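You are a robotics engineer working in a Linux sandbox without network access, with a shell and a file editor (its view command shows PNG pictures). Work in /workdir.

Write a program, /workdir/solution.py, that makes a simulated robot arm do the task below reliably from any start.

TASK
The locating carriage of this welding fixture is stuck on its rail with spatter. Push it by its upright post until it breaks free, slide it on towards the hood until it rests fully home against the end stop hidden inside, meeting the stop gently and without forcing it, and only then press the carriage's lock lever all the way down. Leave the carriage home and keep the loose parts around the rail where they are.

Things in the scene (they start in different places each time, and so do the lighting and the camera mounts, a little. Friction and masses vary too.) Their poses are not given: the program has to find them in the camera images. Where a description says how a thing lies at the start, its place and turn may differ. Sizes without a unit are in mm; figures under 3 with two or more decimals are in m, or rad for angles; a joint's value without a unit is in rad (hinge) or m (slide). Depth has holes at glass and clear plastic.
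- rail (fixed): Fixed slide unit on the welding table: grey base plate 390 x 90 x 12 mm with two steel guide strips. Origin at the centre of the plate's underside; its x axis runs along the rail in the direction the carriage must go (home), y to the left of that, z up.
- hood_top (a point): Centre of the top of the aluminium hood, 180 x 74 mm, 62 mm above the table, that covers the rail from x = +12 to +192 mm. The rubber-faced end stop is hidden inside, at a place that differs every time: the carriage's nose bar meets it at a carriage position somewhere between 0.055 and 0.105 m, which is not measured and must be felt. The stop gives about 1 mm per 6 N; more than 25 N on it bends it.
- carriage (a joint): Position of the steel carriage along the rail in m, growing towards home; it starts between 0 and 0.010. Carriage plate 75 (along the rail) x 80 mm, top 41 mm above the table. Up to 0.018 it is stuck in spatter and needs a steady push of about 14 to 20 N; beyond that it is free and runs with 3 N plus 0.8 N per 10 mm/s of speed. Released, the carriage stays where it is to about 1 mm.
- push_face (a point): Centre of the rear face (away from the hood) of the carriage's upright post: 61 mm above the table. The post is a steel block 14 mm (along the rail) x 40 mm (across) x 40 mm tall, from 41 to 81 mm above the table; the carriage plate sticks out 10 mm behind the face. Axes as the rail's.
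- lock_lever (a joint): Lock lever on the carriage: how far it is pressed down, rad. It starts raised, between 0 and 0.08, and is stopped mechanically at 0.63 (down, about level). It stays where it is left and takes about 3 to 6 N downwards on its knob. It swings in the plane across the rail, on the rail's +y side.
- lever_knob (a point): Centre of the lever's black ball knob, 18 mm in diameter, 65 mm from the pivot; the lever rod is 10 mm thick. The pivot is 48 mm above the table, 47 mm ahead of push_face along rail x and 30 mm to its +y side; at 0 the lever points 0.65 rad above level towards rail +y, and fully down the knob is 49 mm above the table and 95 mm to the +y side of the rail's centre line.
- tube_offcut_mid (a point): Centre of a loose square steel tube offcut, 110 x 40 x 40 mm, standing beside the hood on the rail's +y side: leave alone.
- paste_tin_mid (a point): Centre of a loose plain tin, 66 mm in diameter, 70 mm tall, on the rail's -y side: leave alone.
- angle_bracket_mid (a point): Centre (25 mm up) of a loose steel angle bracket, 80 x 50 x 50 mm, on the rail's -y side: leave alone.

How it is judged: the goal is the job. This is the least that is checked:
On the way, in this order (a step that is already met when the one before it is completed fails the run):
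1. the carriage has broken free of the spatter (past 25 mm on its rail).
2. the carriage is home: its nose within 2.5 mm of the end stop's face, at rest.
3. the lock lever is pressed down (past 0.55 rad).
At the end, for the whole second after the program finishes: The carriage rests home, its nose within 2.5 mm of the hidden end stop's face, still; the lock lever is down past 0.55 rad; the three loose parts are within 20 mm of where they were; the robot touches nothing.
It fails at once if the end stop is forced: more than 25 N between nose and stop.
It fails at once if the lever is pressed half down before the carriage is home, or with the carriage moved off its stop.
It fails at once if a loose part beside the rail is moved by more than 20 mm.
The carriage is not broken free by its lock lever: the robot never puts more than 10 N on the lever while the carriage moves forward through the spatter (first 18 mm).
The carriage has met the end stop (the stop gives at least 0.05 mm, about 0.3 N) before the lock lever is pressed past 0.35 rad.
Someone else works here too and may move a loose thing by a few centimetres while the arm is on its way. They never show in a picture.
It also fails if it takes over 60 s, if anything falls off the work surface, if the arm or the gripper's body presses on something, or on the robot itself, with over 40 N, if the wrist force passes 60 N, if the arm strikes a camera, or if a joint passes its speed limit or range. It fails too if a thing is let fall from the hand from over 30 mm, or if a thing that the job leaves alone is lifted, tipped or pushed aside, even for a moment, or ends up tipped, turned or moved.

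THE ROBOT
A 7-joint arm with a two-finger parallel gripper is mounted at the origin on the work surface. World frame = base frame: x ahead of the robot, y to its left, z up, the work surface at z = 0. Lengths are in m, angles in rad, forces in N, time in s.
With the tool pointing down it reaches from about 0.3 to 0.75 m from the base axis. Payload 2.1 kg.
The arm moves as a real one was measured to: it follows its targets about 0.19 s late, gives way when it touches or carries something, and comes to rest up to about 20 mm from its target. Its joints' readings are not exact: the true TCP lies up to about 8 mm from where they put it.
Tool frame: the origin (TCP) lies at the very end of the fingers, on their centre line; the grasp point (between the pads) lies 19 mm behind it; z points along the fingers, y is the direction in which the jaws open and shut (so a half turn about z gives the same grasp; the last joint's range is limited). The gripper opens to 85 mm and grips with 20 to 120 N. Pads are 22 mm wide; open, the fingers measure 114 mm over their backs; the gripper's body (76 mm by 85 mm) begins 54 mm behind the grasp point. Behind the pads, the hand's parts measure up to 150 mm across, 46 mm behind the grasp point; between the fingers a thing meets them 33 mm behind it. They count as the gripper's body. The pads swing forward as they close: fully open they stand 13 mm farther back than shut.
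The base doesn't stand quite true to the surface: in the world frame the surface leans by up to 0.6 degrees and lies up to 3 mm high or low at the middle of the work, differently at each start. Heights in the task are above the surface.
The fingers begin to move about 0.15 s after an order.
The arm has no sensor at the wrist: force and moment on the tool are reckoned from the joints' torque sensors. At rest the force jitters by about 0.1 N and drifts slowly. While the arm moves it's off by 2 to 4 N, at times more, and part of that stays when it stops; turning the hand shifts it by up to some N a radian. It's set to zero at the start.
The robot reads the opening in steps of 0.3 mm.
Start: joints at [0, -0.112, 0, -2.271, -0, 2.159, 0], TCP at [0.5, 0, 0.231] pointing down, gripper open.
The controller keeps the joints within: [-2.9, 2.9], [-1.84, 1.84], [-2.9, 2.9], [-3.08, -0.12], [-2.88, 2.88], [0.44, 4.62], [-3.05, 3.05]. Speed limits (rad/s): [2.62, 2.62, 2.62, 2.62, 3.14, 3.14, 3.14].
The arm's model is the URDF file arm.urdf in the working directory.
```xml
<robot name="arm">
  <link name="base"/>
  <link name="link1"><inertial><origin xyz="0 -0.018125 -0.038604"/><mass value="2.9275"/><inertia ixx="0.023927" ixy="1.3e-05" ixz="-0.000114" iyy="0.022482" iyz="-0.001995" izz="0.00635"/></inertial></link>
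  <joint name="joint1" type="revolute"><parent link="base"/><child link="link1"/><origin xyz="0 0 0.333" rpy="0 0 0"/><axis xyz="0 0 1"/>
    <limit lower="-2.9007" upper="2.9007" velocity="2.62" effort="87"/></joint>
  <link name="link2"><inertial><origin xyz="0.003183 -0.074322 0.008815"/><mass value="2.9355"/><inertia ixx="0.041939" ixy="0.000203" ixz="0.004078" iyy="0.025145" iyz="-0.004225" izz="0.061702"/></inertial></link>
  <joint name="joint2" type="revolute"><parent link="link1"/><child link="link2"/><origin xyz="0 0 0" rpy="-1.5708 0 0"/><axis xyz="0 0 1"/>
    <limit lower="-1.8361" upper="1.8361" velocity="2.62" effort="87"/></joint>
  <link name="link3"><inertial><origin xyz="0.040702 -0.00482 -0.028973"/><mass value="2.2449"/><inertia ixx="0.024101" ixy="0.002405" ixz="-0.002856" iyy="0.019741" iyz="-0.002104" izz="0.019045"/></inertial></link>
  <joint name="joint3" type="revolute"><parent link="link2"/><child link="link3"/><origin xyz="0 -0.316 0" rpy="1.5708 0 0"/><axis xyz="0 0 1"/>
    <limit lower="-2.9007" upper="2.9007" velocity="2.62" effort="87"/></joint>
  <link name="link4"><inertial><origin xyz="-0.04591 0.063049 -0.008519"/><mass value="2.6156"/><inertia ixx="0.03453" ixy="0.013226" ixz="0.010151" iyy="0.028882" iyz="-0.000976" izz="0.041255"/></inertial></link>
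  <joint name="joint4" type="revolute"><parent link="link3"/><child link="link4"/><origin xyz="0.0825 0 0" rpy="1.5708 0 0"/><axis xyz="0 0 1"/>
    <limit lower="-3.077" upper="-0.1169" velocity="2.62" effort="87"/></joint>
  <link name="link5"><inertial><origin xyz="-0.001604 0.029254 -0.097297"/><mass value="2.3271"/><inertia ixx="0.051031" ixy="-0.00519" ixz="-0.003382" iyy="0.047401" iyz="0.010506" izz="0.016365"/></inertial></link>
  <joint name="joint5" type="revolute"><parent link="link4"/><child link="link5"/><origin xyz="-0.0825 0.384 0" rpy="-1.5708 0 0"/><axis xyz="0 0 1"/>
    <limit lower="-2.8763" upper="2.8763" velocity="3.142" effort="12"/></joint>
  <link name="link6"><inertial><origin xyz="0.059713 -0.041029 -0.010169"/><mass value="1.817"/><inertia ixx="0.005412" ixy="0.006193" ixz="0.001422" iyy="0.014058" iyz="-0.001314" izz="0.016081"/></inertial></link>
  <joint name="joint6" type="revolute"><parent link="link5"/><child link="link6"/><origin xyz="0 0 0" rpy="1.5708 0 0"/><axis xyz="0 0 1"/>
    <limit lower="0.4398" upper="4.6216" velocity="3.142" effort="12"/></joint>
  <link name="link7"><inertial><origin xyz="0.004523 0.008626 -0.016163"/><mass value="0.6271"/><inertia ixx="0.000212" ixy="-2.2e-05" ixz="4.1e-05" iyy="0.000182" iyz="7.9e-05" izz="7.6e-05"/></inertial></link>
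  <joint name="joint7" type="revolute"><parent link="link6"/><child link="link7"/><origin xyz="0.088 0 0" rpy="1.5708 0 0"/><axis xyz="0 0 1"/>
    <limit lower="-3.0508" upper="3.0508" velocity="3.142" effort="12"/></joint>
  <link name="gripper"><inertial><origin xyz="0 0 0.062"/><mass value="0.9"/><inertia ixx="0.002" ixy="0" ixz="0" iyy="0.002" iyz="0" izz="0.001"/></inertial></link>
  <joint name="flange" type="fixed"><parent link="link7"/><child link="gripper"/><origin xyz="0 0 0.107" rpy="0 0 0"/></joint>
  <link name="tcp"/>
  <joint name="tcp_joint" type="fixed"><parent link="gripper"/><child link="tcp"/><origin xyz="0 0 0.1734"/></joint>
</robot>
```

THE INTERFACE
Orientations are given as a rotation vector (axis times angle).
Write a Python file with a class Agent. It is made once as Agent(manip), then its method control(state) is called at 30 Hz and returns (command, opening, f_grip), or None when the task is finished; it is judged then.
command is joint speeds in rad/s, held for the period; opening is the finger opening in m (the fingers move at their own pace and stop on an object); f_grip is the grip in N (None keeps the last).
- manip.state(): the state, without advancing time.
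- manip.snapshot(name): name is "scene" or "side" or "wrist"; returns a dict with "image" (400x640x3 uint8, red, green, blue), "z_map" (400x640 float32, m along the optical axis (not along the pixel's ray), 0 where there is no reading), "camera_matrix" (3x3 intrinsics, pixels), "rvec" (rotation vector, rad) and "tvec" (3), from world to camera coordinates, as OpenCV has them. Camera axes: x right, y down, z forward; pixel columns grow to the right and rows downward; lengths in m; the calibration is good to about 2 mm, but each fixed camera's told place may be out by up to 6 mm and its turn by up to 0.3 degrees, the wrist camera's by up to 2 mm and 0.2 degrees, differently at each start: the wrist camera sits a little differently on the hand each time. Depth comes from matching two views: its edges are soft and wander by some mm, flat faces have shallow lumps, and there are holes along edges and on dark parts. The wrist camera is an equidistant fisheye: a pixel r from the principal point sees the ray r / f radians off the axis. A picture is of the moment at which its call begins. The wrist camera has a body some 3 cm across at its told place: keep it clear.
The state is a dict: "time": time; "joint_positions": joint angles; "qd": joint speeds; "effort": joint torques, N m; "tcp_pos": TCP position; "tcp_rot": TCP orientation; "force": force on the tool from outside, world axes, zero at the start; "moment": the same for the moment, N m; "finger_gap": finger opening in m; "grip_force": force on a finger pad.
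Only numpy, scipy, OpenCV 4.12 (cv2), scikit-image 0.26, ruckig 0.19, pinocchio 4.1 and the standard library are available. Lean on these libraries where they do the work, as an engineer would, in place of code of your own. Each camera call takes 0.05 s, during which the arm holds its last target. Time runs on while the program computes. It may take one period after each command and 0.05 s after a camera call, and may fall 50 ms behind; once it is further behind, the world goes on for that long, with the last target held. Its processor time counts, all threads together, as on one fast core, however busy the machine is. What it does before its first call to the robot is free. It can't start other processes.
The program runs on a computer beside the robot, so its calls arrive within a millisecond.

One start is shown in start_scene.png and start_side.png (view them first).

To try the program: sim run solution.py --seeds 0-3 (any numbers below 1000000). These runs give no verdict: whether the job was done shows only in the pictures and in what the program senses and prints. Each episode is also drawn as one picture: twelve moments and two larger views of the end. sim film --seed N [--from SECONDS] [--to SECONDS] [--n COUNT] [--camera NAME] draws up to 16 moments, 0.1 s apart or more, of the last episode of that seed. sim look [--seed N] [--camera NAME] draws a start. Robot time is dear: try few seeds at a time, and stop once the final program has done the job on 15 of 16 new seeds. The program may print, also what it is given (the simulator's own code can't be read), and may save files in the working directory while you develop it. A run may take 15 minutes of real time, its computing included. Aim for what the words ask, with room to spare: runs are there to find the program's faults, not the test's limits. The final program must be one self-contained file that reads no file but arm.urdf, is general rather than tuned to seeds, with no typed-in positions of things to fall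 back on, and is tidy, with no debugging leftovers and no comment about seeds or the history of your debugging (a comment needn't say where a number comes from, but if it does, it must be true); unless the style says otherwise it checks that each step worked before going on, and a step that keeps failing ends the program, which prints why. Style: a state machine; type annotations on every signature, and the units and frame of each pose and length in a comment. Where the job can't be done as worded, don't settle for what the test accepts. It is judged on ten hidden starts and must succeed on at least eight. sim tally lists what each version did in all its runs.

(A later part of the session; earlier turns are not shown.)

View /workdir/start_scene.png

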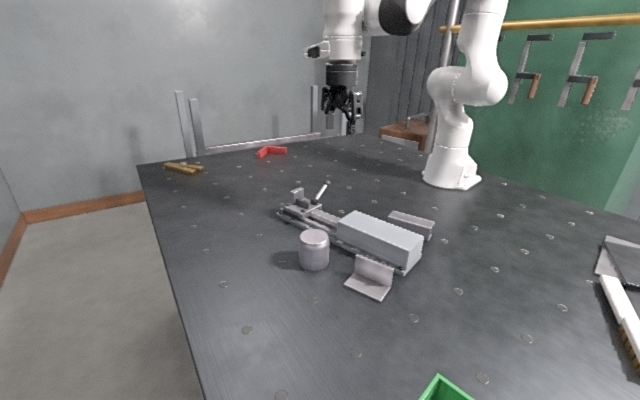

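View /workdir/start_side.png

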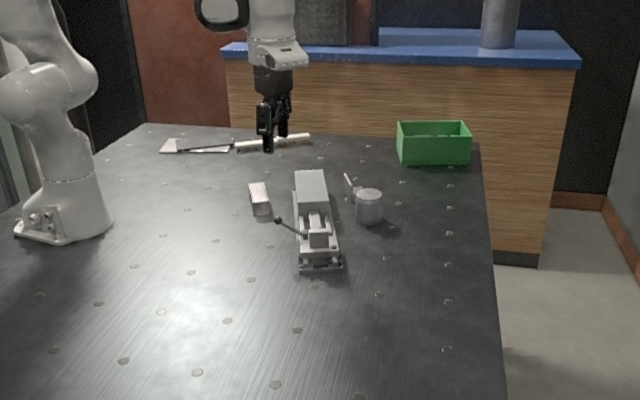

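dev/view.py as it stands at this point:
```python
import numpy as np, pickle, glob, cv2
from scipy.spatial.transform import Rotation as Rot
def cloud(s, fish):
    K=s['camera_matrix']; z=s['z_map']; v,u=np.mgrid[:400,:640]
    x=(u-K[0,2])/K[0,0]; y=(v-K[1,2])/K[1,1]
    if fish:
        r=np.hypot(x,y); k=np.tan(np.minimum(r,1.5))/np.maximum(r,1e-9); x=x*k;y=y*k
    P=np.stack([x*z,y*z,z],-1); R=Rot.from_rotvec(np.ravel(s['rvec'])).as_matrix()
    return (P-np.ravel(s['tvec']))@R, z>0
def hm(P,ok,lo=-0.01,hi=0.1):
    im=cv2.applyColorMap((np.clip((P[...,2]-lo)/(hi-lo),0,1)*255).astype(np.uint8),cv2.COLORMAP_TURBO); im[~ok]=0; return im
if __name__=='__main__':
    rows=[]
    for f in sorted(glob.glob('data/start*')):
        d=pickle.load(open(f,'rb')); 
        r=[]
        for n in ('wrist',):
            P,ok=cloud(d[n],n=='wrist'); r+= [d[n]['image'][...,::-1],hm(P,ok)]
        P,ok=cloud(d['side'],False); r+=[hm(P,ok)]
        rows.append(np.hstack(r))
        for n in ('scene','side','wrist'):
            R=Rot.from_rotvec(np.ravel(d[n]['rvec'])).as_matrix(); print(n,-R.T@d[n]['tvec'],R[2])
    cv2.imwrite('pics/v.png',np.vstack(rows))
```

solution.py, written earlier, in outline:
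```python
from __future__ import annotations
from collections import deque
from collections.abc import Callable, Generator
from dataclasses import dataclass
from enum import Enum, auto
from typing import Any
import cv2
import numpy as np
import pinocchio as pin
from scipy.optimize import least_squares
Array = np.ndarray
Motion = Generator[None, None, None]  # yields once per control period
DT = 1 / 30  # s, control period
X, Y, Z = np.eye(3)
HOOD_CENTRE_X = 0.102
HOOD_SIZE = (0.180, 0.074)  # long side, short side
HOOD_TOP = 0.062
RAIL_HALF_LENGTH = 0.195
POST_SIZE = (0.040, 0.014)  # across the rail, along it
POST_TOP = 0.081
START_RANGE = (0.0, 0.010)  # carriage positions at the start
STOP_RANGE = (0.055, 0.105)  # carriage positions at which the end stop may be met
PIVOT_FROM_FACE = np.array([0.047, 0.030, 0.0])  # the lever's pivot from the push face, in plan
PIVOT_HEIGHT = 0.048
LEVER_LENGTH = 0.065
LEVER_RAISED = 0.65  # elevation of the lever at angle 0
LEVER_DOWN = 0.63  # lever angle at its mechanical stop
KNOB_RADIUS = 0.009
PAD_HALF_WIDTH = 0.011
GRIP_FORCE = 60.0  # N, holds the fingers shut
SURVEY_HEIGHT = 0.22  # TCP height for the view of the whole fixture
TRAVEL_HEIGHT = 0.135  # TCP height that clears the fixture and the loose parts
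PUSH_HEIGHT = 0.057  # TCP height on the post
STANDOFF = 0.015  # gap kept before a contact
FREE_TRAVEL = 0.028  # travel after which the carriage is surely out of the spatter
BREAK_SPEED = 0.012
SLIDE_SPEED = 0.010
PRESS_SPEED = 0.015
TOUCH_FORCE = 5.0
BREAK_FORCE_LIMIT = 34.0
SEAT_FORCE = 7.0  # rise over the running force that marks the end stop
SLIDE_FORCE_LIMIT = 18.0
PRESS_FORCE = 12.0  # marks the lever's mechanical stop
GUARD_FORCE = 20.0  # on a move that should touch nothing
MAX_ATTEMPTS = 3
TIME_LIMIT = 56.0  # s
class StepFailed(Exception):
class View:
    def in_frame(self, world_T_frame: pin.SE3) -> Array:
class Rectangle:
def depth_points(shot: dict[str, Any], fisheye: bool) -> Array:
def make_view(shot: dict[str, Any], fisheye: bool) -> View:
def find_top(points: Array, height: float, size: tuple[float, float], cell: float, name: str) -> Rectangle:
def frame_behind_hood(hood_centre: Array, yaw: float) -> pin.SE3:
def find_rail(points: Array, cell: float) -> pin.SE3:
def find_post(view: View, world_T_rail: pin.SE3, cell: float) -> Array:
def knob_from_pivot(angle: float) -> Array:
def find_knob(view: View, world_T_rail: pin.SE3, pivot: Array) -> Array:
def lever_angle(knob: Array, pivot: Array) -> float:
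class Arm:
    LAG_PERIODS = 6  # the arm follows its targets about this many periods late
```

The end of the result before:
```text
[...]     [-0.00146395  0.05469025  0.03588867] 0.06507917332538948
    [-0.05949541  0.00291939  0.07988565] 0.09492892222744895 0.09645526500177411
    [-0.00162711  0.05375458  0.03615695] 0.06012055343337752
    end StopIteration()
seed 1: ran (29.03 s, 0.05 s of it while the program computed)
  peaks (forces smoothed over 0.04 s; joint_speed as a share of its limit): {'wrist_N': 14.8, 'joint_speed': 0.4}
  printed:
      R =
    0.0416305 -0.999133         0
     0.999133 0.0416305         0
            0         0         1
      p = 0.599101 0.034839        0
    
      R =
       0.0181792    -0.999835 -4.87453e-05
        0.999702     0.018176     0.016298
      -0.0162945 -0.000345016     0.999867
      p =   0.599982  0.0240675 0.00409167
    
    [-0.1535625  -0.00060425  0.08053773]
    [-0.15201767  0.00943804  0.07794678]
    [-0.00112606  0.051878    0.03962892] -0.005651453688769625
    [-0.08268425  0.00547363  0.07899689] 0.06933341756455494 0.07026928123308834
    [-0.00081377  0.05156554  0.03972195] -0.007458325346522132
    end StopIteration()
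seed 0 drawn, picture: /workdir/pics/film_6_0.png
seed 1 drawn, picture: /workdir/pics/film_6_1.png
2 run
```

View /workdir/pics/film_6_0.png

```bash
cd /workdir; python3 -c "import matplotlib; print(matplotlib.__version__)"; cat > dev/an.py <<'E'
import sys,glob,pickle; sys.path.insert(0,'.'); sys.path.insert(0,'dev')
from solution import *
from view import cloud,hm
np.set_printoptions(precision=1,suppress=True,linewidth=200,sign=' ')
rows=[]
for i,f in enumerate(sorted(glob.glob('data/probe*'))):
    d=pickle.load(open(f,'rb')); rail=pin.SE3(d['rail']); R=rail.rotation
    if i==0:
      for l in d['log'][::8]:
        g=pin.SE3(l['goal']); p=rail.actInv(l['tcp_pos'])
        e=R.T@pin.log3(g.rotation@pin.exp3(l['tcp_rot']).T)
        print('%5.2f %-6s'%(l['time'],l['tag']),p*1e3,'err',(rail.actInv(g.translation)-p)*1e3,np.degrees(e),'trim',R.T@l['trim'][:3]*1e3,np.degrees(R.T@l['trim'][3:]),'F',R.T@l['force'])
    for k,(sh,T) in d['shots'].items():
        v=make_view(sh,k not in('scene','side')); print(k,v.world_T_table.rotation[:,2]*1e3, v.world_T_table.actInv(rail.translation)[2]*1e3)
    rows.append(np.hstack([d['shots'][k][0]['image'][...,::-1] for k in('survey','post','ready')]))
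    rows.append(np.hstack([d['shots'][k][0]['image'][...,::-1] for k in('home','knob')]+[hm(*cloud(d['shots']['knob'][0],True),hi=.2)]))
cv2.imwrite('pics/v.png',np.vstack(rows))
E
python3 dev/an.py
```

View /workdir/pics/v.png

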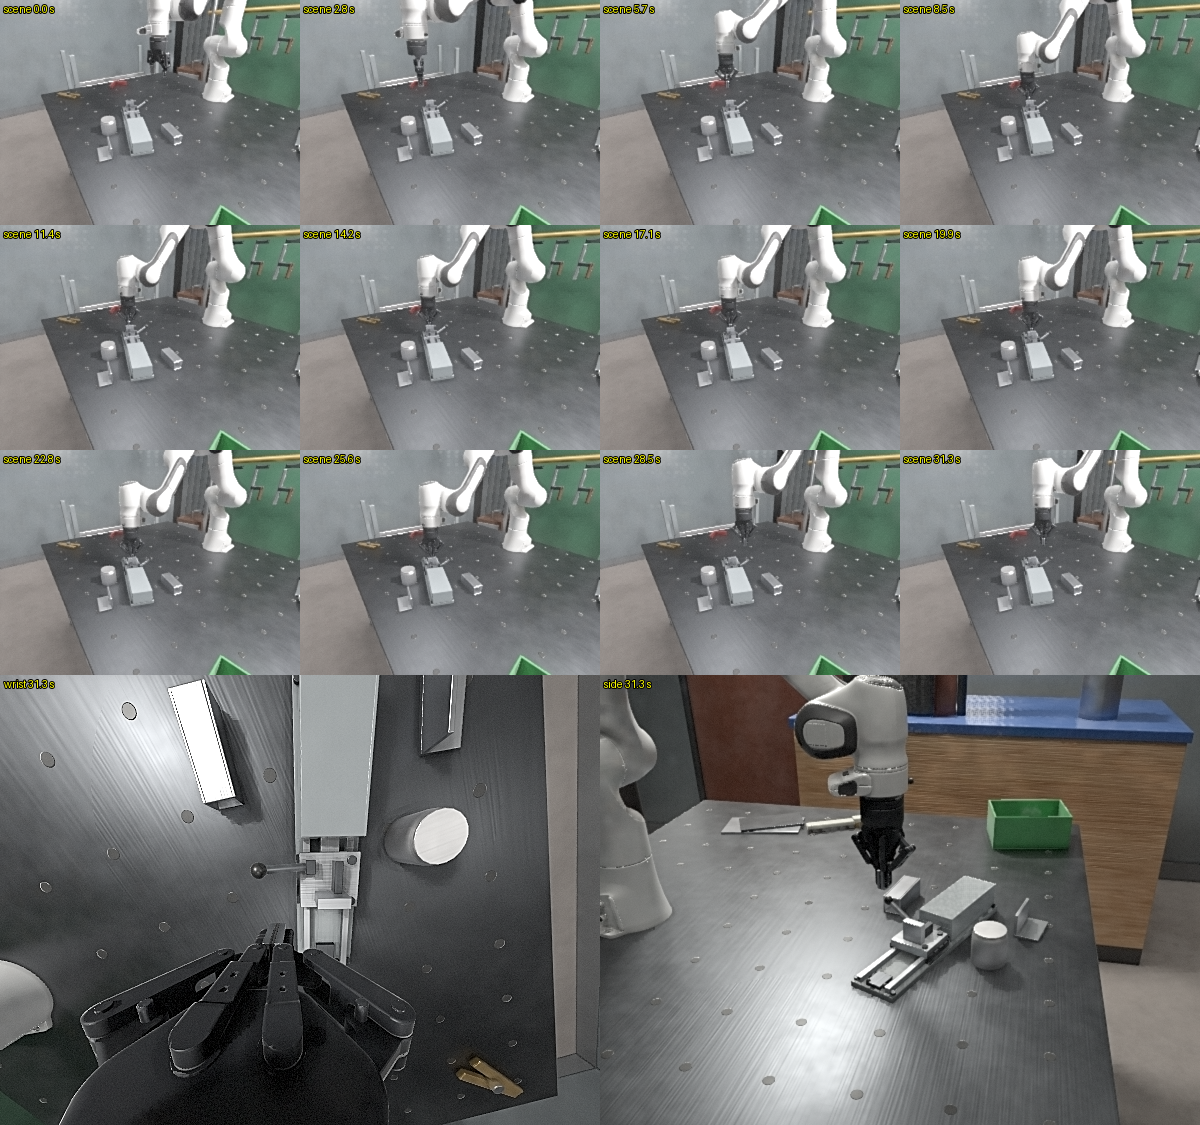

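```text
 0.00 survey [-29.6 102.  222.5] err [ 0.1 -0.4 -0. ] [-0.  0. -0.] trim [ 0. -0. -0.] [-0.  0. -0.] F [ 0.  0.  0.]
 0.37 survey [-29.6 101.8 222.2] err [  6.1 -27.6  -0.8] [-0.1 -0.  -0.4] trim [ 0.2 -0.8 -0. ] [-0.  0. -0.] F [ 0.9 -0.  -0.8]
 0.63 survey [-25.5  75.8 224.3] err [ 14.5 -58.1  -5.2] [ 0.4 -0.  -1.1] trim [ 2.6 -9.1 -0.8] [ 0.1 -0.  -0.2] F [ 2.6  1.2 -0.2]
 0.90 survey [ -9.4  11.4 223.2] err [ 10.4 -48.1  -6.3] [ 1.1  0.1 -1. ] trim [  5.3 -19.4  -3.6] [ 0.7  0.  -0.5] F [ 2.2 -0.5  1.6]
 1.17 survey [  5.4 -49.4 214. ] err [ 0.4 -9.6  2. ] [ 0.2  0.3 -0.4] trim [  5.6 -23.8  -4.3] [ 1.   0.2 -0.7] F [ 2.1 -1.9  1.1]
 1.43 survey [ 10.  -76.  206.9] err [-4.2 17.1  9.1] [-0.5  0.3  0.1] trim [  3.8 -18.4  -0.6] [ 0.9  0.3 -0.8] F [ 1.8 -0.2 -0.5]
 1.70 survey [ 10.  -77.8 209.7] err [-4.2 18.8  6.3] [-0.4  0.3  0.1] trim [ 1.6 -8.5  3.4] [ 0.7  0.5 -0.7] F [ 0.8 -1.  -0.5]
 1.97 survey [  9.7 -74.9 214.3] err [-3.9 15.9  1.7] [-0.3  0.3  0.1] trim [-0.6  1.1  5.4] [ 0.5  0.7 -0.6] F [ 3.1 -1.1  0.9]
 2.23 survey [  8.4 -64.3 217.2] err [-2.6  5.3 -1.2] [-0.7  0.2  0.1] trim [-2.3  6.5  5.3] [ 0.2  0.9 -0.6] F [ 0.9 -2.2  0.2]
 2.50 survey [  6.5 -56.3 218. ] err [-0.7 -2.7 -2. ] [-1.  -0.   0.1] trim [-3.1  6.6  4.4] [-0.3  0.9 -0.5] F [ 1.9  0.7 -1.2]
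 2.77 survey [  5.8 -55.4 216.7] err [ 0.  -3.5 -0.7] [-0.6 -0.   0.1] trim [-3.2  4.7  3.7] [-0.7  0.9 -0.5] F [ 2.   0.3 -1.1]
 3.03 survey [  5.7 -56.7 215.8] err [ 0.1 -2.3  0.2] [-0.3 -0.   0.1] trim [-3.1  3.2  3.6] [-0.9  0.8 -0.4] F [ 1.9 -0.1  0.6]
 3.35 look   [  5.7 -57.7 216. ] err [-0.4 -1.1 -0.2] [-0.  -0.  -0.1] trim [-3.1  2.3  3.7] [-1.   0.8 -0.4] F [ 1.6  0.6  0.2]
 3.62 look   [  3.6 -58.1 215.6] err [-10.6   2.8  -4.6] [ 0.1 -0.  -4.7] trim [-3.2  1.8  3.5] [-1.   0.8 -0.4] F [ 1.1 -1.4 -1.1]
 3.88 look   [-13.  -56.  208.7] err [-20.8   8.5  -8.4] [ 0.1 -0.5 -9.9] trim [-4.3  2.9  2.9] [-1.   0.7 -1.2] F [ 1.3 -0.7  1.9]
 4.15 look   [-46.2 -48.  196. ] err [-24.6  11.1 -10.3] [ -0.1  -1.1 -13.1] trim [-5.3  5.   2.4] [-1.   0.2 -2.5] F [ 1.7  1.   0.9]
 4.42 look   [-87.8 -34.7 180.3] err [-24.1   9.7 -10.9] [ -0.1  -0.9 -13.5] trim [-4.8  6.8  2. ] [-1.  -0.4 -3.8] F [-1.5  2.9 -1.5]
 4.68 look   [-129.   -19.8  163.6] err [-21.4   5.9  -9.5] [ -0.1  -0.2 -11.4] trim [-3.7  7.   1.8] [-1.1 -0.8 -4.7] F [ 0.2  4.8 -1.3]
 4.95 look   [-164.6   -6.6  149.6] err [-15.7   1.3  -7.3] [-0.   0.1 -7.4] trim [-2.7  5.7  1.7] [-1.1 -0.8 -5. ] F [ 0.3  3.7 -1.7]
 5.22 look   [-189.3    2.9  141.9] err [-7.2 -3.5 -6. ] [ 0.1  0.3 -2.3] trim [-2.   3.   0.8] [-1.1 -0.7 -4.6] F [ 3.5  4.  -0.1]
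 5.48 look   [-200.9    6.3  138. ] err [ 2.4 -6.3 -3. ] [ 0.1  0.2  2.3] trim [-1.1 -0.3 -1. ] [-1.1 -0.6 -3.6] F [ 2.5  5.4 -0. ]
 5.75 look   [-199.1    5.4  134.8] err [ 0.5 -5.4  0.2] [ 0.2  0.4  2.5] trim [ 0.1 -3.5 -1.6] [-1.  -0.5 -2.2] F [ 1.2  4.6  1.5]
 6.02 look   [-194.5    3.7  133.7] err [-4.1 -3.7  1.3] [ 0.2  0.8  2.1] trim [-1.2 -5.9 -1. ] [-0.9 -0.1 -1. ] F [ 2.2  6.6 -0.6]
 6.28 look   [-195.3    1.1  134.5] err [-3.3 -1.1  0.5] [ 0.4  0.5  1.7] trim [-3.3 -7.1 -0.6] [-0.7  0.2  0. ] F [ 3.1  7.9 -1.3]
 6.55 look   [-197.6   -0.7  134.6] err [-1.   0.7  0.4] [ 0.4  0.1  0.9] trim [-4.3 -7.1 -0.4] [-0.5  0.4  0.7] F [ 3.5  3.3 -0.2]
 6.82 look   [-198.7   -1.5  134.4] err [ 0.1  1.5  0.6] [ 0.4 -0.   0.3] trim [-4.5 -6.5 -0.1] [-0.3  0.4  1. ] F [ 3.5  4.2  0.4]
 7.13 down   [-198.9   -1.7  134.3] err [  5.    4.9 -11.4] [ 0.4 -0.1  0. ] trim [-4.3 -5.6  0.2] [-0.1  0.4  1. ] F [ 2.2  4.2  1.2]
 7.40 down   [-193.4    1.2  121.7] err [  8.3   8.2 -21.3] [-0.3  0.1 -0.5] trim [-3.  -3.7 -2.8] [-0.1  0.4  0.9] F [ 2.7  4.1  0.5]
 7.67 down   [-185.3    7.4   95.9] err [ 0.2  2.1 -2.7] [-0.7  0.2 -1.1] trim [-1.8 -1.5 -4.7] [-0.4  0.5  0.5] F [ 1.9  3.7  0. ]
 7.93 down   [-184.9    9.2   87.2] err [ -0.2   0.2 -12.8] [-0.3  0.1 -0.8] trim [-2.  -1.1 -3.2] [-0.6  0.6 -0. ] F [ 0.4  4.5  1. ]
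 8.20 down   [-185.3   10.6   70.8] err [  0.3  -1.2 -13.4] [-0.  -0.  -0.3] trim [-1.9 -1.4 -5. ] [-0.7  0.6 -0.3] F [ 2.8  5.5  0.4]
 8.47 down   [-184.9   11.    52. ] err [-0.1 -1.5  2. ] [-0.1 -0.1 -0.1] trim [-1.9 -2.2 -5.3] [-0.7  0.6 -0.4] F [ 2.1  6.3  1.6]
 8.73 down   [-184.7   10.8   48.2] err [-0.3 -1.3  5.7] [-0.1 -0.  -0. ] trim [-2.  -3.  -2.5] [-0.8  0.5 -0.5] F [ 2.2  5.5  0.7]
 9.00 down   [-184.8   10.4   48.4] err [-0.2 -1.   5.5] [-0. -0.  0.] trim [-2.2 -3.6  0.5] [-0.8  0.5 -0.5] F [ 2.8  6.   0.5]
 9.27 down   [-185.2    8.5   49.8] err [ 0.2  0.9  4.1] [ 0.2 -0.1  0. ] trim [-2.2 -3.6  3.1] [-0.7  0.5 -0.4] F [ 2.7  5.5 -0.6]
 9.53 down   [-185.5    7.3   51.2] err [ 0.5  2.2  2.8] [ 0.4 -0.1 -0. ] trim [-2.  -2.7  4.9] [-0.6  0.5 -0.4] F [ 2.4  5.3  0.3]
 9.80 down   [-185.6    6.6   52.6] err [ 0.6  2.8  1.3] [ 0.5 -0.1 -0. ] trim [-1.7 -1.3  5.9] [-0.3  0.4 -0.4] F [ 2.   7.1  1.4]
10.07 down   [-185.7    6.3   53.4] err [ 0.7  3.2  0.6] [ 0.6 -0.1 -0. ] trim [-1.3  0.3  6.3] [-0.1  0.3 -0.4] F [ 1.5  6.4 -0.6]
10.33 down   [-185.7    6.5   53.5] err [ 0.6  2.9  0.5] [ 0.5 -0.1 -0. ] trim [-1.   2.   6.6] [ 0.2  0.3 -0.5] F [ 1.6  5.7 -0. ]
10.60 down   [-185.3    7.7   53.6] err [ 0.3  1.7  0.3] [ 0.3 -0.  -0. ] trim [-0.7  3.2  6.8] [ 0.4  0.2 -0.5] F [ 3.1  3.6 -0.6]
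10.92 push   [-185.2    8.7   54. ] err [ 1.   0.8 -0. ] [ 0.1 -0.   0. ] trim [-0.6  3.8  6.9] [ 0.5  0.2 -0.5] F [ 2.3  2.9 -0.4]
11.18 push   [-184.     8.6   54. ] err [ 3.   0.8 -0.1] [ 0.  0.  0.] trim [-0.6  4.2  6.8] [ 0.5  0.2 -0.4] F [ 2.   3.7  0.2]
11.45 push   [-181.1    8.    54.1] err [ 3.2  1.4 -0.2] [ 0.   0.1  0. ] trim [-0.6  4.8  6.8] [ 0.6  0.3 -0.4] F [ 0.6  3.9  0.4]
11.72 push   [-178.5    7.5   54.2] err [ 3.9  2.  -0.3] [ 0.   0.1  0. ] trim [-0.6  5.7  6.7] [ 0.6  0.3 -0.4] F [ 0.7  5.  -1. ]
11.98 push   [-176.     7.7   54.1] err [ 4.5  1.7 -0.2] [-0.   0.1  0. ] trim [-0.6  6.8  6.5] [ 0.6  0.3 -0.4] F [ 0.2  4.6  0. ]
12.25 push   [-173.     9.1   54. ] err [ 4.8  0.3 -0.1] [-0.2  0.1  0. ] trim [-0.6  7.3  6.5] [ 0.5  0.4 -0.4] F [ 1.5  4.9  0.5]
12.52 push   [-170.1   10.2   54.3] err [ 5.1 -0.8 -0.3] [-0.2  0.2  0. ] trim [-0.6  7.1  6.4] [ 0.4  0.5 -0.4] F [ 2.1  5.7  2.9]
12.78 push   [-167.9   10.7   54.4] err [ 6.1 -1.2 -0.5] [-0.3  0.1  0. ] trim [-0.6  6.5  6.2] [ 0.3  0.5 -0.4] F [ 1.3  6.7  0.8]
13.05 push   [-167.8   10.7   54.4] err [ 9.2 -1.3 -0.5] [-0.3 -0.1  0.1] trim [-0.6  5.8  5.9] [ 0.1  0.5 -0.3] F [-0.5  5.4  1. ]
13.32 push   [-167.8   10.7   54.4] err [12.4 -1.3 -0.5] [-0.3 -0.2  0.1] trim [-0.6  5.2  5.7] [-0.1  0.5 -0.3] F [-1.5  5.3  1.1]
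13.58 push   [-167.7   10.7   54.4] err [15.5 -1.3 -0.5] [-0.4 -0.2  0.1] trim [-0.6  4.5  5.4] [-0.3  0.4 -0.2] F [-3.   4.8  1.1]
13.85 push   [-167.7   10.7   54.4] err [18.7 -1.2 -0.5] [-0.3 -0.3  0.1] trim [-0.6  3.8  5.2] [-0.4  0.2 -0.2] F [-3.3  4.7  0.3]
14.12 push   [-167.6   10.6   54.5] err [21.7 -1.2 -0.5] [-0.1 -0.3  0.1] trim [-0.6  3.2  4.9] [-0.5  0.1 -0.1] F [-4.5  5.2  0.2]
14.38 push   [-167.5   10.6   54.4] err [24.8 -1.1 -0.5] [-0.1 -0.3  0.1] trim [-0.6  2.6  4.6] [-0.6 -0.1 -0.1] F [-5.8  5.9  0.2]
14.65 push   [-167.4   10.6   54.4] err [28.  -1.1 -0.5] [-0.1 -0.3  0.1] trim [-0.6  2.   4.4] [-0.6 -0.3 -0.1] F [-6.7  6.1  0.3]
14.92 push   [-167.3   10.5   54.4] err [31.1 -1.1 -0.5] [-0.  -0.3  0.1] trim [-0.6  1.4  4.1] [-0.7 -0.4 -0. ] F [-7.6  6.6  0.5]
15.18 push   [-167.2   10.5   54.4] err [34.2 -1.1 -0.5] [-0.  -0.3  0.1] trim [-0.6  0.8  3.8] [-0.7 -0.6  0. ] F [-9.5  6.9  0.7]
15.45 push   [-167.1   10.5   54.4] err [37.3 -1.1 -0.5] [-0.  -0.3  0. ] trim [-0.6  0.2  3.6] [-0.7 -0.8  0. ] F [-10.9   7.    0.7]
15.72 push   [-167.    10.5   54.4] err [40.4 -1.1 -0.5] [-0.1 -0.3  0. ] trim [-0.6 -0.3  3.3] [-0.7 -0.9  0.1] F [-11.5   7.6   0.4]
15.98 push   [-165.    10.4   54.5] err [41.5 -0.9 -0.5] [-0.1 -0.3 -0. ] trim [-0.6 -0.8  3. ] [-0.8 -1.1  0.1] F [-13.    9.5   0.8]
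16.25 push   [-162.3   10.3   54.5] err [42.1 -0.8 -0.5] [-0.1 -0.3 -0.1] trim [-0.6 -1.3  2.8] [-0.8 -1.2  0. ] F [-13.    8.9   2.3]
16.52 push   [-159.8   10.1   54.5] err [42.7 -0.7 -0.6] [-0.1 -0.3 -0.1] trim [-0.6 -1.7  2.5] [-0.8 -1.4 -0. ] F [-12.7   8.5   2.3]
16.78 push   [-157.1   10.    54.6] err [43.3 -0.6 -0.6] [-0.1 -0.3 -0.1] trim [-0.6 -2.   2.1] [-0.9 -1.6 -0.1] F [-14.3   8.3   2.3]
17.05 push   [-147.6    9.6   54.6] err [37.  -0.2 -0.7] [-0.2 -0.2 -0.4] trim [-0.6 -2.3  1.8] [-1.  -1.7 -0.2] F [-6.1  7.1  4.1]
17.32 push   [-133.     9.1   54.7] err [25.6  0.4 -0.8] [-0.2  0.2 -0.5] trim [-0.6 -2.2  1.4] [-1.1 -1.7 -0.5] F [-4.1  6.1  1.3]
17.58 push   [-125.8    8.6   54.5] err [21.6  0.8 -0.6] [-0.1  0.4 -0.3] trim [-0.6 -1.9  1. ] [-1.2 -1.5 -0.7] F [-2.3  6.2  2.8]
17.85 push   [-120.8    7.7   53.9] err [ 19.8   1.7   0. ] [ 0.1  0.4 -0.1] trim [-0.6 -1.2  0.9] [-1.2 -1.3 -0.8] F [-1.1  5.3  3.5]
18.12 push   [-116.4    7.5   53.8] err [ 18.6   1.9   0.1] [ 0.2  0.4  0. ] trim [-0.6 -0.2  1. ] [-1.1 -1.1 -0.8] F [-4.5  4.8  3.1]
18.38 push   [-112.2    7.4   53.9] err [ 17.6   2.    0.1] [ 0.2  0.4  0.1] trim [-0.6  0.9  1. ] [-1.  -0.9 -0.8] F [-3.   6.5  3.6]
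18.65 push   [-108.     7.3   53.9] err [ 16.6   2.2   0. ] [ 0.3  0.4  0.2] trim [-0.6  2.   1. ] [-0.8 -0.7 -0.7] F [-3.   3.9  2.5]
18.92 push   [-104.     7.1   54. ] err [15.8  2.3 -0.1] [ 0.3  0.4  0.2] trim [-0.6  3.2  1. ] [-0.7 -0.5 -0.6] F [-4.2  4.   3. ]
19.18 push   [-101.    7.   54.] err [16.   2.4 -0.1] [ 0.3  0.4  0.2] trim [-0.6  4.5  1. ] [-0.5 -0.3 -0.5] F [-5.7  4.3  2.1]
19.45 push   [-100.9    7.1   54. ] err [19.   2.4 -0.1] [ 0.3  0.3  0.3] trim [-0.6  5.7  0.9] [-0.4 -0.1 -0.4] F [-7.8  2.8  1.2]
19.72 push   [-100.6    7.1   54.1] err [22.   2.4 -0.1] [ 0.3  0.   0.2] trim [-0.6  7.   0.9] [-0.2 -0.  -0.2] F [-8.3  4.1  1. ]
19.98 push   [-100.4    7.1   54.1] err [25.   2.4 -0.2] [ 0.3 -0.2  0.2] trim [-0.6  8.3  0.8] [-0.  -0.1 -0.1] F [-10.1   3.    0.5]
20.25 push   [-100.1    7.1   54.2] err [27.9  2.4 -0.2] [ 0.3 -0.3  0.2] trim [-0.6  9.5  0.7] [ 0.1 -0.2 -0. ] F [-11.2   2.9  -0.3]
20.52 push   [-99.9   7.1  54.2] err [30.9  2.4 -0.2] [ 0.3 -0.3  0.1] trim [-0.6 10.8  0.5] [ 0.3 -0.3  0.1] F [-12.    1.9  -0.7]
20.78 hold   [-99.7   7.1  54.1] err [31.4  2.3 -0.2] [ 0.3 -0.3  0.1] trim [-0.6 12.1  0.4] [ 0.4 -0.5  0.1] F [-14.1   1.4   0.5]
21.05 hold   [-99.7   7.1  54.2] err [31.5  2.3 -0.2] [ 0.3 -0.3  0.1] trim [-0.6 13.3  0.3] [ 0.6 -0.6  0.2] F [-14.    0.9   0.4]
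21.32 hold   [-99.7   7.2  54.1] err [31.4  2.3 -0.2] [ 0.3 -0.3  0.1] trim [-0.6 14.5  0.2] [ 0.7 -0.8  0.3] F [-14.    0.4   0.4]
21.58 hold   [-99.7   7.2  54.1] err [31.5  2.2 -0.2] [ 0.3 -0.3  0.1] trim [-0.6 15.7  0.1] [ 0.9 -0.9  0.3] F [-13.8  -0.3   0.2]
21.90 back   [-99.8   7.2  54.1] err [26.2  2.2 -0.2] [ 0.3 -0.3  0.1] trim [-0.6 16.9  0.1] [ 1.1 -1.1  0.4] F [-12.3  -0.7   0.5]
22.17 back   [-99.9   7.3  54.1] err [21.   2.2 -0.1] [ 0.3 -0.3  0.1] trim [-0.6 18.1 -0. ] [ 1.2 -1.3  0.5] F [-10.2  -1.1   0. ]
22.43 back   [-99.9   9.4  53.6] err [ 15.7   0.1   0.3] [ 0.1 -0.3  0.2] trim [-0.6 18.8 -0. ] [ 1.3 -1.4  0.5] F [-4.9  1.7  0.8]
22.70 back   [-100.3   12.3   52.7] err [10.7 -2.8  1.2] [-0.1 -0.2  0.1] trim [-0.6 17.9  0.4] [ 1.3 -1.5  0.6] F [-1.7  1.4  1.2]
22.97 back   [-100.6   14.2   51.7] err [ 5.7 -4.7  2.2] [-0.2  0.2 -0.1] trim [-0.6 15.8  1.4] [ 1.2 -1.5  0.6] F [ 1.   3.3  1.9]
23.23 back   [-101.    15.7   51.1] err [ 0.8 -6.3  2.8] [-0.5  0.3 -0.2] trim [-0.6 12.8  2.8] [ 1.  -1.4  0.6] F [ 2.3  3.1  0.5]
23.50 back   [-102.2   16.4   51. ] err [-3.4 -7.   3. ] [-0.6  0.4 -0.2] trim [-0.6  9.2  4.3] [ 0.7 -1.2  0.5] F [ 3.6  4.7  1.1]
23.77 back   [-106.4   16.5   51.6] err [ 1.8 -7.1  2.3] [-0.5  0.4 -0. ] trim [-4.   5.4  5.8] [ 0.4 -1.   0.4] F [ 1.7  5.2 -0.7]
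24.03 back   [-108.1   14.2   53.6] err [ 3.5 -4.7  0.3] [-0.3  0.3  0. ] trim [-2.3  2.3  6.4] [ 0.2 -0.8  0.4] F [ 2.5  5.  -1.4]
24.30 up     [-108.4   12.    55.2] err [ 2.9 -1.8 16.8] [-0.   0.3  0. ] trim [-0.4  0.4  6.1] [ 0.1 -0.6  0.4] F [ 2.5  6.4  0.1]
24.57 up     [-109.     8.7   75.7] err [  1.    4.   52.5] [-0.1  0.3  0. ] trim [  1.4   0.4  10.8] [ 0.1 -0.5  0.5] F [ 2.8  5.2 -1.5]
24.83 up     [-109.6    7.6  137.6] err [ 5.5 17.1 -2.6] [ 0.4  0.2  0. ] trim [  2.3   3.2  17.2] [ 0.2 -0.3  0.5] F [-0.1  4.7  0.5]
25.10 up     [-103.3   25.9  150.1] err [ 10.9  32.1 -15.1] [-0.3  0.3 -0.4] trim [ 3.9  8.3  9.1] [ 0.4 -0.3  0.4] F [ 2.8  2.   0.3]
25.37 up     [-90.7  60.7 137.1] err [-1.1 -0.7 -2.1] [-1.6  0.5 -0.9] trim [  4.9  12.2   5.4] [-0.3 -0.  -0. ] F [ 1.9  5.  -3. ]
25.63 up     [-88.7  69.1 136. ] err [-3.1 -9.1 -1. ] [-0.7  0.4 -0.5] trim [ 3.5  8.4  4.9] [-0.9  0.2 -0.4] F [ 0.9  4.2 -0.6]
25.90 up     [-88.8  66.9 136.7] err [-2.9 -6.9 -1.7] [-0.1  0.3 -0.1] trim [ 1.9  4.2  4.2] [-1.1  0.4 -0.5] F [ 3.7  6.1 -0.6]
26.17 up     [-88.9  65.7 137.1] err [-2.8 -5.7 -2.1] [ 0.2  0.3  0. ] trim [ 0.3  0.9  3.2] [-1.   0.5 -0.5] F [ 1.4  5.9 -1. ]
26.43 up     [-89.2  65.4 137.2] err [-2.5 -5.4 -2.2] [ 0.2  0.2  0. ] trim [-1.1 -2.   2. ] [-0.9  0.7 -0.5] F [ 0.7  4.7 -1.3]
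26.70 up     [-89.6  65.2 137.1] err [-2.1 -5.2 -2.1] [ 0.2  0.1  0. ] trim [-2.3 -4.8  0.8] [-0.8  0.8 -0.5] F [ 1.5  4.9 -0.3]
26.97 up     [-90.1  62.9 136.3] err [-1.7 -2.9 -1.3] [ 0.2  0.  -0. ] trim [-3.3 -7.  -0.1] [-0.7  0.8 -0.5] F [ 1.2  5.7 -2.1]
27.23 up     [-90.5  60.3 135. ] err [-1.3 -0.3 -0. ] [ 0.2  0.  -0. ] trim [-4.1 -7.7 -0.4] [-0.6  0.8 -0.5] F [ 1.1  4.7 -1.3]
27.50 up     [-91.1  59.  134.5] err [-0.6  1.   0.5] [ 0.2 -0.  -0. ] trim [-4.6 -7.4 -0.2] [-0.5  0.8 -0.5] F [ 1.7  5.8 -1.7]
scene [   7.1   -0.8 1000. ] 8.924610247798698
side [ 10.9  -0.  999.9] 5.577266009381537
survey [ -0.   16.3 999.9] 0.0
post [   6.1   14.8  999.9] 2.7947034356627585
ready [   5.5   13.3  999.9] 2.7013659625053843
home [   4.8   11.9  999.9] 1.8017989665021379
knob [   3.9   12.2  999.9] 1.4237658235964048
scene [   2.4   -9.1 1000. ] 2.5638828196750683
side [   4.7   -8.1 1000. ] 5.099047149806331
survey [ -5.7  12.5 999.9] -4.3368086899420177e-16
post [    0.      6.7  1000. ] 2.3862993625695084
ready [  -0.6    5.6 1000. ] 2.178439863387013
home [  -3.2    4.2 1000. ] 0.6805385276631563
knob [  -3.1    4.6 1000. ] 0.618415526147293
Traceback (most recent call last):
  File "<string>", line 1, in <module>
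    import matplotlib; print(matplotlib.__version__)
    ^^^^^^^^^^^^^^^^^
ModuleNotFoundError: No module named 'matplotlib'
```

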